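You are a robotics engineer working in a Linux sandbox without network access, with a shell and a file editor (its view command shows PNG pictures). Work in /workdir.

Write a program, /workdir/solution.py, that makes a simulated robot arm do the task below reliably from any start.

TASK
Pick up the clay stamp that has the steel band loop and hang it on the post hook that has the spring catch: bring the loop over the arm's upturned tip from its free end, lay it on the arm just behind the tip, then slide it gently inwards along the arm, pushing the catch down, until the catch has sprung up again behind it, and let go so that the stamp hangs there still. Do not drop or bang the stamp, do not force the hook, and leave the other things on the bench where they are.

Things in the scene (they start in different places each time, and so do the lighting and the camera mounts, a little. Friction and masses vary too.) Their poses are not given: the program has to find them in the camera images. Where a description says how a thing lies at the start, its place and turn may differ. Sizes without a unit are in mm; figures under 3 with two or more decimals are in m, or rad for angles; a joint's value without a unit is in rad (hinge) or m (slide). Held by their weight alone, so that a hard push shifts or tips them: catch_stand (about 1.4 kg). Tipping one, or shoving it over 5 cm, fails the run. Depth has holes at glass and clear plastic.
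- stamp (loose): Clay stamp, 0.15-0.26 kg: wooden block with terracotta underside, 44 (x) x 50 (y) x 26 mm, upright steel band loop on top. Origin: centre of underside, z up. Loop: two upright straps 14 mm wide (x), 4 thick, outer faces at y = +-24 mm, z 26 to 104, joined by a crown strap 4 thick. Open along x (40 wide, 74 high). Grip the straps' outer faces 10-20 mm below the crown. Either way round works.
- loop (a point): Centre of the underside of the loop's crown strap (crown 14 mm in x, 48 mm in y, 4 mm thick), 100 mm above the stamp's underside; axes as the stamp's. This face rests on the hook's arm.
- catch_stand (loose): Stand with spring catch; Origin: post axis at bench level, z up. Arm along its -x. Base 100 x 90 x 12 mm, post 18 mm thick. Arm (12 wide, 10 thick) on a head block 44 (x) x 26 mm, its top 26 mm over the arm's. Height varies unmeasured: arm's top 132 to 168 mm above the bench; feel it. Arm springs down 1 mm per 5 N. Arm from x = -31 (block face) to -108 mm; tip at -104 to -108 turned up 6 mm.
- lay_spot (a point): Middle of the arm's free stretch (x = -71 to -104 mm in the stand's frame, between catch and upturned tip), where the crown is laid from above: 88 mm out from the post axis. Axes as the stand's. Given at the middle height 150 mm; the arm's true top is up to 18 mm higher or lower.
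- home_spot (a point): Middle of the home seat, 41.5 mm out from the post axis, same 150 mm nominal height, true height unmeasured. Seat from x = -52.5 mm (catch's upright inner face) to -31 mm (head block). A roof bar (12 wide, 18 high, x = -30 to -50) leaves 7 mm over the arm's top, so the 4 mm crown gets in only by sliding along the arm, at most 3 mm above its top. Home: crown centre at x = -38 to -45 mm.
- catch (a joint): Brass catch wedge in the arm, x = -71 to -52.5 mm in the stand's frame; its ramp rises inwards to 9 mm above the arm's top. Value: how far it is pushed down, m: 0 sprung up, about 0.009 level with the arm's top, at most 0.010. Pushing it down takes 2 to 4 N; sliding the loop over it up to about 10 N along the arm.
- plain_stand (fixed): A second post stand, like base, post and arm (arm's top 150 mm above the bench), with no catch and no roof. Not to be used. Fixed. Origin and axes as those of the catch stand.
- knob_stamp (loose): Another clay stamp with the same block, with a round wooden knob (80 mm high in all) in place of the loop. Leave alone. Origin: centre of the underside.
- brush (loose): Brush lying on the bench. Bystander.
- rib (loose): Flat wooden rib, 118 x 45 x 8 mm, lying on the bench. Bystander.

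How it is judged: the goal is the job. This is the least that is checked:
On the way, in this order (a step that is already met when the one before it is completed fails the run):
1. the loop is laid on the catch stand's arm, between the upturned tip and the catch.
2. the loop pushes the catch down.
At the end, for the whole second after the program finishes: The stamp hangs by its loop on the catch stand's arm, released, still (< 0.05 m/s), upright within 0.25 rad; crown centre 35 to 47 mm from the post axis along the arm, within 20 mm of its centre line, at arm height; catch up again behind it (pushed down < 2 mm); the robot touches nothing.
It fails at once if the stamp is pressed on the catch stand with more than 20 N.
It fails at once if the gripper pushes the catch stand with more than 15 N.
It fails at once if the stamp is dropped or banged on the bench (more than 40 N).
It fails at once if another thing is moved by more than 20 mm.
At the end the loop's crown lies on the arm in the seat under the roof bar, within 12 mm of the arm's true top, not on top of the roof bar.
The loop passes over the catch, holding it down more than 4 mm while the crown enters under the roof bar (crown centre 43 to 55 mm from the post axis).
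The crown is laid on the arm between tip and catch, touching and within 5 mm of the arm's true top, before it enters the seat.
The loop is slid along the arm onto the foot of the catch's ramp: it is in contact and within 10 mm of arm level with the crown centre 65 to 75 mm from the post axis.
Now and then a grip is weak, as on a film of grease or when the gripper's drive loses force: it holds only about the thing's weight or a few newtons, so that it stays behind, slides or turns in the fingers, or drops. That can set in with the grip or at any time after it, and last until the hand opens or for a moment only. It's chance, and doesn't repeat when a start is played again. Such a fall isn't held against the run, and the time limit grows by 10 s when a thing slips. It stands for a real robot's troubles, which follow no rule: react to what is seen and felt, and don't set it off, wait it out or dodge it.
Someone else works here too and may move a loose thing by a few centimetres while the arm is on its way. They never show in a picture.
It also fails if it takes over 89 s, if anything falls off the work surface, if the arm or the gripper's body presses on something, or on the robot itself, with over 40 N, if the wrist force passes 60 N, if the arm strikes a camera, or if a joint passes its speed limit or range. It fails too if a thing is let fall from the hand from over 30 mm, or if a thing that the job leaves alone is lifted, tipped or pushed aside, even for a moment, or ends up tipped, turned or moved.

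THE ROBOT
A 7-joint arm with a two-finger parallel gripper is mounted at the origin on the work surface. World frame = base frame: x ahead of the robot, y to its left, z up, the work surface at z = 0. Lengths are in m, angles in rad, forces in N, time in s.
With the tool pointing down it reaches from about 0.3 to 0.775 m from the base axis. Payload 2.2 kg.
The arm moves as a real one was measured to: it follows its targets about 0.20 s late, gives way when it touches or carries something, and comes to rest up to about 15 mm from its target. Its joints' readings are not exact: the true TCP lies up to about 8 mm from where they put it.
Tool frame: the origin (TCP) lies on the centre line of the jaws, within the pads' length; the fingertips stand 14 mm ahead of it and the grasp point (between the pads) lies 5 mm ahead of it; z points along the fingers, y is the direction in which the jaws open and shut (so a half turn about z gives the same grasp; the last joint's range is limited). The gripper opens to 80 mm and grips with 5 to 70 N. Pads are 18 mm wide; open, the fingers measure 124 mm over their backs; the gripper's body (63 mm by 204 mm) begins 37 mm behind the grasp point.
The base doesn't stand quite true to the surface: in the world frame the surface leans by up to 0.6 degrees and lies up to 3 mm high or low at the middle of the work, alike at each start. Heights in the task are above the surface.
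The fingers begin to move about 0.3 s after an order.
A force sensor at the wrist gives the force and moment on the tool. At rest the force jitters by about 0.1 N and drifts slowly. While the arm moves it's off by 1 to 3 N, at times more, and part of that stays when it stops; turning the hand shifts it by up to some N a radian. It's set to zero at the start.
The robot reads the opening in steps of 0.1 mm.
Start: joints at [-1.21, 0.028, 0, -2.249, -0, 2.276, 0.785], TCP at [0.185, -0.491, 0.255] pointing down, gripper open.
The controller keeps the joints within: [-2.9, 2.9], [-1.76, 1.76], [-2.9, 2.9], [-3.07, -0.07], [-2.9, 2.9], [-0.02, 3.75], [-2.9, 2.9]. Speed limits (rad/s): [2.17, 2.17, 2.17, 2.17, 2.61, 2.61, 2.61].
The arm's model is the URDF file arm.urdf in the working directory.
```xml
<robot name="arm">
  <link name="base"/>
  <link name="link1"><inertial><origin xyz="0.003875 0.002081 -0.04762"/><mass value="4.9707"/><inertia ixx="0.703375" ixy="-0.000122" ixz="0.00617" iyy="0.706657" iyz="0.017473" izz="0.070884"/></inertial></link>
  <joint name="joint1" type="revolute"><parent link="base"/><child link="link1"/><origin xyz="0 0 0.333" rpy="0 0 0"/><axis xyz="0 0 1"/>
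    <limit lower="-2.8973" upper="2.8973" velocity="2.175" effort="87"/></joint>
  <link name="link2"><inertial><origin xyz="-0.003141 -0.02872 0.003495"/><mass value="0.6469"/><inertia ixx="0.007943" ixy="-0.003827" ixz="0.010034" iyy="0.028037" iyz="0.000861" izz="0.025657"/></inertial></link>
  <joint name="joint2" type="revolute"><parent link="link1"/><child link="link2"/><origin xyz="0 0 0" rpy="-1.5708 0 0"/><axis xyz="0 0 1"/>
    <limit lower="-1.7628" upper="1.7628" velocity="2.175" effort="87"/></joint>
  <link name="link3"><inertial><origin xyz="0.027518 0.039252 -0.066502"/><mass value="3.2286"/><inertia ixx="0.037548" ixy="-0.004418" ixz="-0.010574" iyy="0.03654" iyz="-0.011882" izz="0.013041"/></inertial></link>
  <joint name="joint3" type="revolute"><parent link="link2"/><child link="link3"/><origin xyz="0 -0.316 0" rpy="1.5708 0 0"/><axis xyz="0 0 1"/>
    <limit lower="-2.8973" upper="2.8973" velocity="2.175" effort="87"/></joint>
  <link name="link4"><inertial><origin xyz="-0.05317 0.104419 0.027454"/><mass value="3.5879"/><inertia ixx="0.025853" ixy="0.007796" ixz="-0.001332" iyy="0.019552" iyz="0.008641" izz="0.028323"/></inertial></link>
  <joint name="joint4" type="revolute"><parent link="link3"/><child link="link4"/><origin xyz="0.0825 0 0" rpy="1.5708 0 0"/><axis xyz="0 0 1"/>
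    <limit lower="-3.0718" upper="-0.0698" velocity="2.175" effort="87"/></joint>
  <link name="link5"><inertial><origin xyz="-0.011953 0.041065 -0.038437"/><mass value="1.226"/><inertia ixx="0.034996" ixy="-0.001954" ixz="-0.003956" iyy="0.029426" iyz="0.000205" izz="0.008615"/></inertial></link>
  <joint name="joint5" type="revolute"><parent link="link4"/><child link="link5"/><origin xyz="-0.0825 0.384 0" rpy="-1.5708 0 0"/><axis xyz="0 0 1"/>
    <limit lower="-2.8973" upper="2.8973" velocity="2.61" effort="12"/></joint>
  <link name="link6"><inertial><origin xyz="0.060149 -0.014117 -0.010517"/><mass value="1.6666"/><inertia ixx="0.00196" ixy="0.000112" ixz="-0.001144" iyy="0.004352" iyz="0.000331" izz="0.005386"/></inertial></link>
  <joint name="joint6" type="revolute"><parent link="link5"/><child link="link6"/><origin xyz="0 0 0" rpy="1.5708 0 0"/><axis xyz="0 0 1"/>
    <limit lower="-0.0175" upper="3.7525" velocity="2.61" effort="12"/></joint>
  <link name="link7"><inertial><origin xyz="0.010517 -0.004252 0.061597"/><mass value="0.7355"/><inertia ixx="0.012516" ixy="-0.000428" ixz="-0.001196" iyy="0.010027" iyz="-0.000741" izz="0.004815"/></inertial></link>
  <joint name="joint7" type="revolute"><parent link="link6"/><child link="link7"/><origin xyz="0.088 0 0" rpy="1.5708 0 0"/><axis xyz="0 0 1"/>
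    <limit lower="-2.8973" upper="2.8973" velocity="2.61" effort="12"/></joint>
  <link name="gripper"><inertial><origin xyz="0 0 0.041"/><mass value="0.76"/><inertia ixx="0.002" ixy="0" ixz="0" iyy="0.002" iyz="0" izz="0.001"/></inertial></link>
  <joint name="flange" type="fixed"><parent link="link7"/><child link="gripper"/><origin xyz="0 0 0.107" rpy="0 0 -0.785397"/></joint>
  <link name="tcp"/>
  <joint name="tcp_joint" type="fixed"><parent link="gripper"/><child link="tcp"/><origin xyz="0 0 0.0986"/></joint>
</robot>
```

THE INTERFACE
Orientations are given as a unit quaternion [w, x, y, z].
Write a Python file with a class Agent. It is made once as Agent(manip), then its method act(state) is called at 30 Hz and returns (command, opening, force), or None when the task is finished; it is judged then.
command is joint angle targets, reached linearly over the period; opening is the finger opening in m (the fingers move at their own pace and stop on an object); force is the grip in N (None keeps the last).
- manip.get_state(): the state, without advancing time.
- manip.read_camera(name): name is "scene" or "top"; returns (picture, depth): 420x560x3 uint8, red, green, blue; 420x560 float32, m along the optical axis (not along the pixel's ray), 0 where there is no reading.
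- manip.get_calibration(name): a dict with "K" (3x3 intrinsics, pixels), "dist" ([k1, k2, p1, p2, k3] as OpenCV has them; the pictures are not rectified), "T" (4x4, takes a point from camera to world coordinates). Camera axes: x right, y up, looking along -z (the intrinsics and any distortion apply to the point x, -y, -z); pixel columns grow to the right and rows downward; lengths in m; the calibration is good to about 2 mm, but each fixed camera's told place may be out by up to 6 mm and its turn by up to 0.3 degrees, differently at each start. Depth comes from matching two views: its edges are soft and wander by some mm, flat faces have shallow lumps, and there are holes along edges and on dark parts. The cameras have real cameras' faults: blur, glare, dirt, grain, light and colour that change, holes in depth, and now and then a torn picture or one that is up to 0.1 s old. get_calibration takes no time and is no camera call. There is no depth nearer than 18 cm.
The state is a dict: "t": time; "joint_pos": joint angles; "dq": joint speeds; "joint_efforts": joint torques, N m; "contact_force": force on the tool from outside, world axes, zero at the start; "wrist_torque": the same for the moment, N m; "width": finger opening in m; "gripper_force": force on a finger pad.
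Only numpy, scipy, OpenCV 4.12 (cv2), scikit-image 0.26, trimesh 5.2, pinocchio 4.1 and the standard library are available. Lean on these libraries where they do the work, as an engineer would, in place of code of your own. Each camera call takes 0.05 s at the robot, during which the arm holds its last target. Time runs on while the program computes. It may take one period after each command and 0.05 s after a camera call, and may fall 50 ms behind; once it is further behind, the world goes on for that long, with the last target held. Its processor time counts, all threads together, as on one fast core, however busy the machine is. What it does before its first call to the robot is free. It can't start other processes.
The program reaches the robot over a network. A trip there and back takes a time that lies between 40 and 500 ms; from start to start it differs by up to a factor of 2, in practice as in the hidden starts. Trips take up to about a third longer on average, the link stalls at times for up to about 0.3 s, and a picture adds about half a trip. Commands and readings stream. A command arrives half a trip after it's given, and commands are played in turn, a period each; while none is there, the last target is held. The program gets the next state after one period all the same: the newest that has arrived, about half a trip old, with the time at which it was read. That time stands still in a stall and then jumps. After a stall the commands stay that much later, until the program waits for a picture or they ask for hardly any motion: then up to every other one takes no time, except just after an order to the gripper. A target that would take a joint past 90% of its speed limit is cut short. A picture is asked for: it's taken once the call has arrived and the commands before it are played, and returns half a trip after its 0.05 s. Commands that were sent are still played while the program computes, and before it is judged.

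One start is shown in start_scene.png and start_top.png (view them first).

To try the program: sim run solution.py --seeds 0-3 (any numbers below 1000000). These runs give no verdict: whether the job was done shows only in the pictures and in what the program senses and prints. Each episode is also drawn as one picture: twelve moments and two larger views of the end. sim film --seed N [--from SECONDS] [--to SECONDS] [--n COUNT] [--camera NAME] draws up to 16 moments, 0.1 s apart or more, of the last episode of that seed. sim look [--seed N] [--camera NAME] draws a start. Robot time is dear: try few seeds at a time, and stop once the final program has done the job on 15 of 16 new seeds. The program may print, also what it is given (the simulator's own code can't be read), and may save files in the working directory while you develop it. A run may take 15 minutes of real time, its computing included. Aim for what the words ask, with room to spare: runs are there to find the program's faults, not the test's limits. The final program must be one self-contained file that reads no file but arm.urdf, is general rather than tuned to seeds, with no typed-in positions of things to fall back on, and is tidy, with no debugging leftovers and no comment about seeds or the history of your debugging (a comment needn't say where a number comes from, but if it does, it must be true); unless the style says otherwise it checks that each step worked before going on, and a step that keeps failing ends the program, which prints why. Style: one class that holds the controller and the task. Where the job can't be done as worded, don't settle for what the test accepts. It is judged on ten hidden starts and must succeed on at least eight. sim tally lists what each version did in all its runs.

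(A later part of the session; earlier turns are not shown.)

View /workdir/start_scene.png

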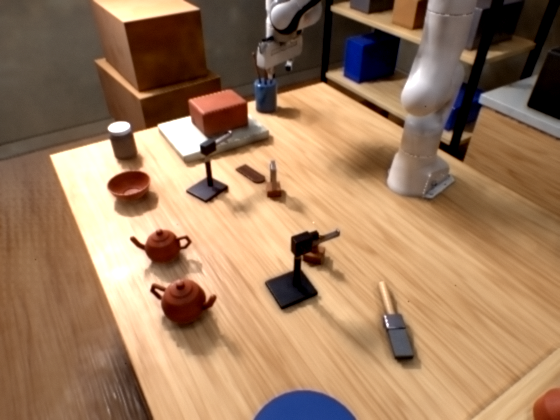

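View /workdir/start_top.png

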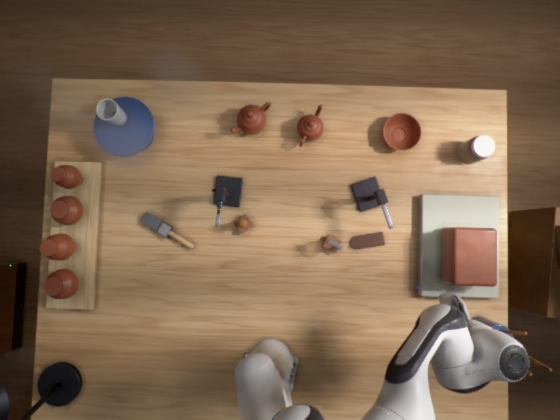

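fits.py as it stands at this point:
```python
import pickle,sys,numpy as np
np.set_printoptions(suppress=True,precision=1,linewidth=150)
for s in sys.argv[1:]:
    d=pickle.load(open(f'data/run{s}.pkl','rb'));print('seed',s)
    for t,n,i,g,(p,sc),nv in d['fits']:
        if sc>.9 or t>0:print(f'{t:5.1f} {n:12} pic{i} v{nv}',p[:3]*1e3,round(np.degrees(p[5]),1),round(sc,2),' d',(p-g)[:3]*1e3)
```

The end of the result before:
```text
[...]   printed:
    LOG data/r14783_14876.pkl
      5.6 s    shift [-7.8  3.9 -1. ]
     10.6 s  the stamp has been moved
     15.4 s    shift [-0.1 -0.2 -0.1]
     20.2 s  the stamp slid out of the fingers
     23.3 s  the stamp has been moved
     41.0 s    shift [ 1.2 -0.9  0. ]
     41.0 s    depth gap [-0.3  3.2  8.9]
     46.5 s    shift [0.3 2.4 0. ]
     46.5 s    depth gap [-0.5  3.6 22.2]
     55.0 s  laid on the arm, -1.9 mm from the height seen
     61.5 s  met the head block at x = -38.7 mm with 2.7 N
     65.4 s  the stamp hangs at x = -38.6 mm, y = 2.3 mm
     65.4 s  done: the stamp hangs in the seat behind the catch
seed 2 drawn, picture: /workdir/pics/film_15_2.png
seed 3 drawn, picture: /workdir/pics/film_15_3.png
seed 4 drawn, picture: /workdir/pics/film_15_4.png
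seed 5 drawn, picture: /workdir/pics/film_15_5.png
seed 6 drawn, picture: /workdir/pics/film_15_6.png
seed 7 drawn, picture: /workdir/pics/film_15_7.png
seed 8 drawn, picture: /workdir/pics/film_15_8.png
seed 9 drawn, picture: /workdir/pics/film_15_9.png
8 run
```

```bash
cd /workdir; ls -la data; sim film --seed 2 --from 9 --to 14 --n 6 --camera scene; sim film --seed 8 --from 9 --to 24 --n 16 --camera scene; python - <<'E'
import pickle,numpy as np,io
np.set_printoptions(suppress=True,precision=1,linewidth=150)
for s in(2,8):
    u=pickle._Unpickler(open(f'data/run{s}.pkl','rb'))
    try:u.load()
    except Exception as e:print(repr(e))
    L=[v for v in u.memo.values() if isinstance(v,list) and len(v)>500][0]
    for l in L[::3]:
        if 10.5<l['t']<14: print(s,round(l['t'],2),l['hand'][:3]*1e3,l['goal']*1e3,l['f'],l['wrist_torque']*10,l['width'])
E
```

```text
total 553856
drwxr-xr-x 2 agent agent     4096 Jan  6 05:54 .
drwxr-xr-x 4 agent agent     4096 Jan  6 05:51 ..
-rw-r--r-- 1 agent agent 47302000 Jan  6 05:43 exp1.pkl
-rw-r--r-- 1 agent agent     1268 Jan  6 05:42 res.pkl
-rw-r--r-- 1 agent agent 35710981 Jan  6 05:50 run0.pkl
-rw-r--r-- 1 agent agent 35740210 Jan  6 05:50 run1.pkl
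-rw-r--r-- 1 agent agent 67108864 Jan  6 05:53 run2.pkl
-rw-r--r-- 1 agent agent 35830672 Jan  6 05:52 run3.pkl
-rw-r--r-- 1 agent agent 40918326 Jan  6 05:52 run4.pkl
-rw-r--r-- 1 agent agent 35698420 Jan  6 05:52 run5.pkl
-rw-r--r-- 1 agent agent 35787709 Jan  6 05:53 run6.pkl
-rw-r--r-- 1 agent agent 35810071 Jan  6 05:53 run7.pkl
-rw-r--r-- 1 agent agent 67108864 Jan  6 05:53 run8.pkl
-rw-r--r-- 1 agent agent 51051811 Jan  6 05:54 run9.pkl
-rw-r--r-- 1 agent agent 19759379 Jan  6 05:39 s0.pkl
-rw-r--r-- 1 agent agent 19759379 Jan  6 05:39 s1.pkl
-rw-r--r-- 1 agent agent 19759379 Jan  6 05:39 s2.pkl
-rw-r--r-- 1 agent agent 19759379 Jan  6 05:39 s3.pkl
picture: /workdir/pics/part_0_2.png
picture: /workdir/pics/part_1_8.png
EOFError()
2 11.38 [ 509.7 -189.6  143. ] [ 509.7 -188.7  144. ] [-0.2 -0.4  0.2] [ 0.  -0.4  0. ] 0.080028
2 11.48 [ 509.7 -189.6  143. ] [ 509.7 -188.7  144. ] [-0.3 -0.4  0.1] [-0.1 -0.2  0.1] 0.080028
2 11.58 [ 509.7 -189.6  143. ] [ 509.7 -188.7  144. ] [-0.1 -0.4  0.1] [ 0.  -0.3 -0. ] 0.080028
2 11.68 [ 509.7 -189.6  143. ] [ 509.7 -188.7  144. ] [-0. -0.  0.] [-0.  -0.3  0. ] 0.080028
2 11.78 [ 509.7 -189.6  143. ] [ 509.7 -188.7  143.7] [ 0. -0.  0.] [-0.1 -0.3 -0. ] 0.080028
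2 11.88 [ 509.7 -189.6  143. ] [ 509.7 -188.7  142.4] [-0.  0.  0.] [ 0.  -0.3  0.1] 0.080028
2 11.99 [ 509.7 -189.6  143. ] [ 509.7 -188.7  139.7] [-0.1  0.   0.1] [-0.  -0.3  0.1] 0.080028
2 12.09 [ 509.7 -189.6  143. ] [ 509.7 -188.7  135.7] [ 0. -0.  0.] [ 0.  -0.3  0.1] 0.080028
2 12.18 [ 509.7 -189.6  143.1] [ 509.7 -188.7  130.3] [0. 0. 0.] [ 0.1 -0.5  0.2] 0.080028
2 12.28 [ 509.8 -189.6  143.1] [ 509.7 -188.7  124. ] [ 0.  -0.1  0.1] [-0.2 -0.3  0.1] 0.080028
2 12.39 [ 510.  -189.7  142.4] [ 509.7 -188.7  117.2] [0.1 0.  0.3] [-0.1 -0.4 -0. ] 0.080028
2 12.48 [ 510.2 -189.8  140.3] [ 509.7 -188.7  110.2] [ 0.2 -0.2  0.4] [-0.2 -0.3  0. ] 0.080028
2 12.58 [ 510.2 -189.8  136.1] [ 509.7 -188.7  103.7] [ 0.2 -0.5 -0. ] [-0.1 -0.2  0.1] 0.080028
2 12.68 [ 510.1 -189.8  130.2] [ 509.7 -188.7   98. ] [-0.1 -0.3  0.5] [ 0.  -0.2 -0.1] 0.080028
2 12.78 [ 510.2 -189.8  123.5] [ 510.2 -189.8  123.5] [-3.2  5.   9.7] [24.6  0.6  7.5] 0.080028
2 12.88 [ 512.2 -188.2  121.3] [ 510.2 -189.8  123.5] [-0.4  2.6  3.7] [ 2.1 -1.2  0.7] 0.080028
2 12.98 [ 511.9 -187.1  115. ] [ 510.2 -189.8  123.5] [-0.   1.9  1.5] [ 1.  -0.5  0.2] 0.080028
2 13.08 [ 511.  -187.   106.3] [ 510.2 -189.8  123.5] [0.1 1.3 0.3] [ 1.5 -0.7  0.6] 0.080028
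2 13.18 [ 509.8 -187.1  104.4] [ 510.2 -189.8  123.5] [-0.3  1.6 -2.4] [3.4 0.5 1. ] 0.080028
2 13.28 [ 510.4 -187.2  112.1] [ 510.2 -189.8  123.5] [-0.2  3.8 -1.3] [5.6 0.5 1.5] 0.080028
2 13.38 [ 511.  -187.4  119.5] [ 510.2 -189.8  123.5] [ 0.   2.1 -0.6] [ 0.4 -0.2  0. ] 0.080028
2 13.48 [ 511.7 -189.   124.4] [ 510.2 -189.8  123.5] [-0.   0.   0.3] [-0.  -0.4 -0.1] 0.080028
2 13.58 [ 511.6 -190.4  126.1] [ 510.2 -189.8  123.5] [-0.1 -0.   0.1] [-0.  -0.3 -0. ] 0.080028
2 13.68 [ 511.3 -191.   126.1] [ 510.2 -189.8  124.4] [ 0.1 -0.1 -0. ] [-0.1 -0.3  0.1] 0.080028
2 13.78 [ 511.2 -191.1  126.1] [ 510.2 -189.8  126.9] [ 0.1  0.1 -0.3] [ 0.  -0.3  0.1] 0.080028
2 13.88 [ 511.2 -191.1  126.1] [ 510.2 -189.8  131.5] [ 0.2  0.1 -0.2] [-0.1 -0.3 -0. ] 0.080028
2 13.98 [ 511.2 -191.   126.1] [ 510.2 -189.8  138.2] [ 0.2  0.1 -0.3] [-0.2 -0.3  0. ] 0.080028
EOFError()
8 10.58 [516.4 195.8 143.9] [517.5 197.1 144. ] [4.4 1.2 1.6] [-0.5  4.1  0.6] 0.080028
8 10.68 [516.5 195.8 143.9] [517.5 197.1 144. ] [4.5 1.1 1.8] [-0.6  4.2  0.8] 0.080028
8 11.96 [516.5 195.8 143.9] [517.7 197.4 144. ] [4.5 1.1 1.7] [-0.6  4.   0.6] 0.080028
8 12.07 [516.5 195.8 143.9] [519.6 200.1 144. ] [4.4 1.1 1.6] [-0.7  3.9  0.7] 0.080028
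8 12.17 [516.4 195.8 143.9] [523.  204.7 144. ] [4.4 1.1 1.7] [-0.6  4.1  0.7] 0.080028
8 12.27 [516.5 195.8 143.9] [525.5 208.3 144. ] [4.5 1.1 1.6] [-0.6  4.2  0.7] 0.080028
8 12.37 [516.6 196.1 144.1] [526.1 209.1 144. ] [3.7 0.7 1.4] [-2.1  5.2  0.9] 0.080028
8 12.46 [516.9 197.4 144.6] [526.1 209.1 143.9] [-0.3 -0.6 -1.1] [-2.4  5.2  1. ] 0.080028
8 12.57 [518.3 201.  144.5] [526.1 209.1 142.9] [-0.3 -0.1 -1.8] [-1.9  5.2  1. ] 0.080028
8 12.67 [520.  204.9 144.4] [526.1 209.1 140.8] [-0.6  0.3 -1.3] [-1.   5.4  1.1] 0.080028
8 12.76 [521.3 207.2 144.3] [526.1 209.1 137.2] [-0.5  0.6 -0.9] [-0.8  5.6  1.3] 0.080028
8 12.87 [522.1 208.3 144.1] [526.1 209.1 132.2] [-0.5  0.6 -0.5] [-0.4  6.1  1.2] 0.080028
8 12.97 [522.1 208.3 143.9] [526.1 209.1 126.2] [-0.7  0.6  0. ] [0.1 5.9 1. ] 0.080028
8 13.06 [522.1 208.3 143.6] [526.1 209.1 119.5] [-0.6  0.6  0.7] [0.2 6.8 1.3] 0.080028
8 13.16 [522.2 208.2 142.5] [526.1 209.1 112.5] [-1.   0.1  2. ] [-0.6  7.9  1.5] 0.080028
8 13.26 [522.3 208.  139.8] [526.1 209.1 105.8] [-1.  -0.   1.9] [-0.7  6.9  1.4] 0.080028
8 13.36 [522.4 207.7 134.7] [526.1 209.1  99.8] [-0.6  0.5  1.8] [-0.7  5.9  1.2] 0.080028
8 13.47 [522.4 207.7 127.9] [522.5 207.6 129.9] [-2.  -0.   3.8] [0.5 7.2 1.4] 0.080028
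8 13.57 [522.4 208.  121.1] [522.5 207.6 129.9] [-1.1 -0.1  2.3] [0.9 7.4 1.4] 0.080028
8 13.67 [523.2 208.7 117.7] [522.5 207.6 129.9] [-3.7 -0.2 11.5] [ 5.5 14.4  3. ] 0.080028
8 13.76 [524.7 209.8 119.6] [522.5 207.6 129.9] [-2.6  0.6  9.5] [3.6 7.3 1.6] 0.080028
8 13.87 [524.2 209.3 125.4] [522.5 207.6 129.9] [ 1.9  1.6 -1.4] [ 0.2  0.5 -0.4] 0.080028
8 13.97 [524.3 208.8 129.5] [522.5 207.6 129.9] [ 2.   1.5 -1.2] [-0.   0.5 -0.4] 0.080028
```

View /workdir/pics/part_0_2.png

View /workdir/pics/part_1_8.png

View /workdir/pics/film_15_8.png

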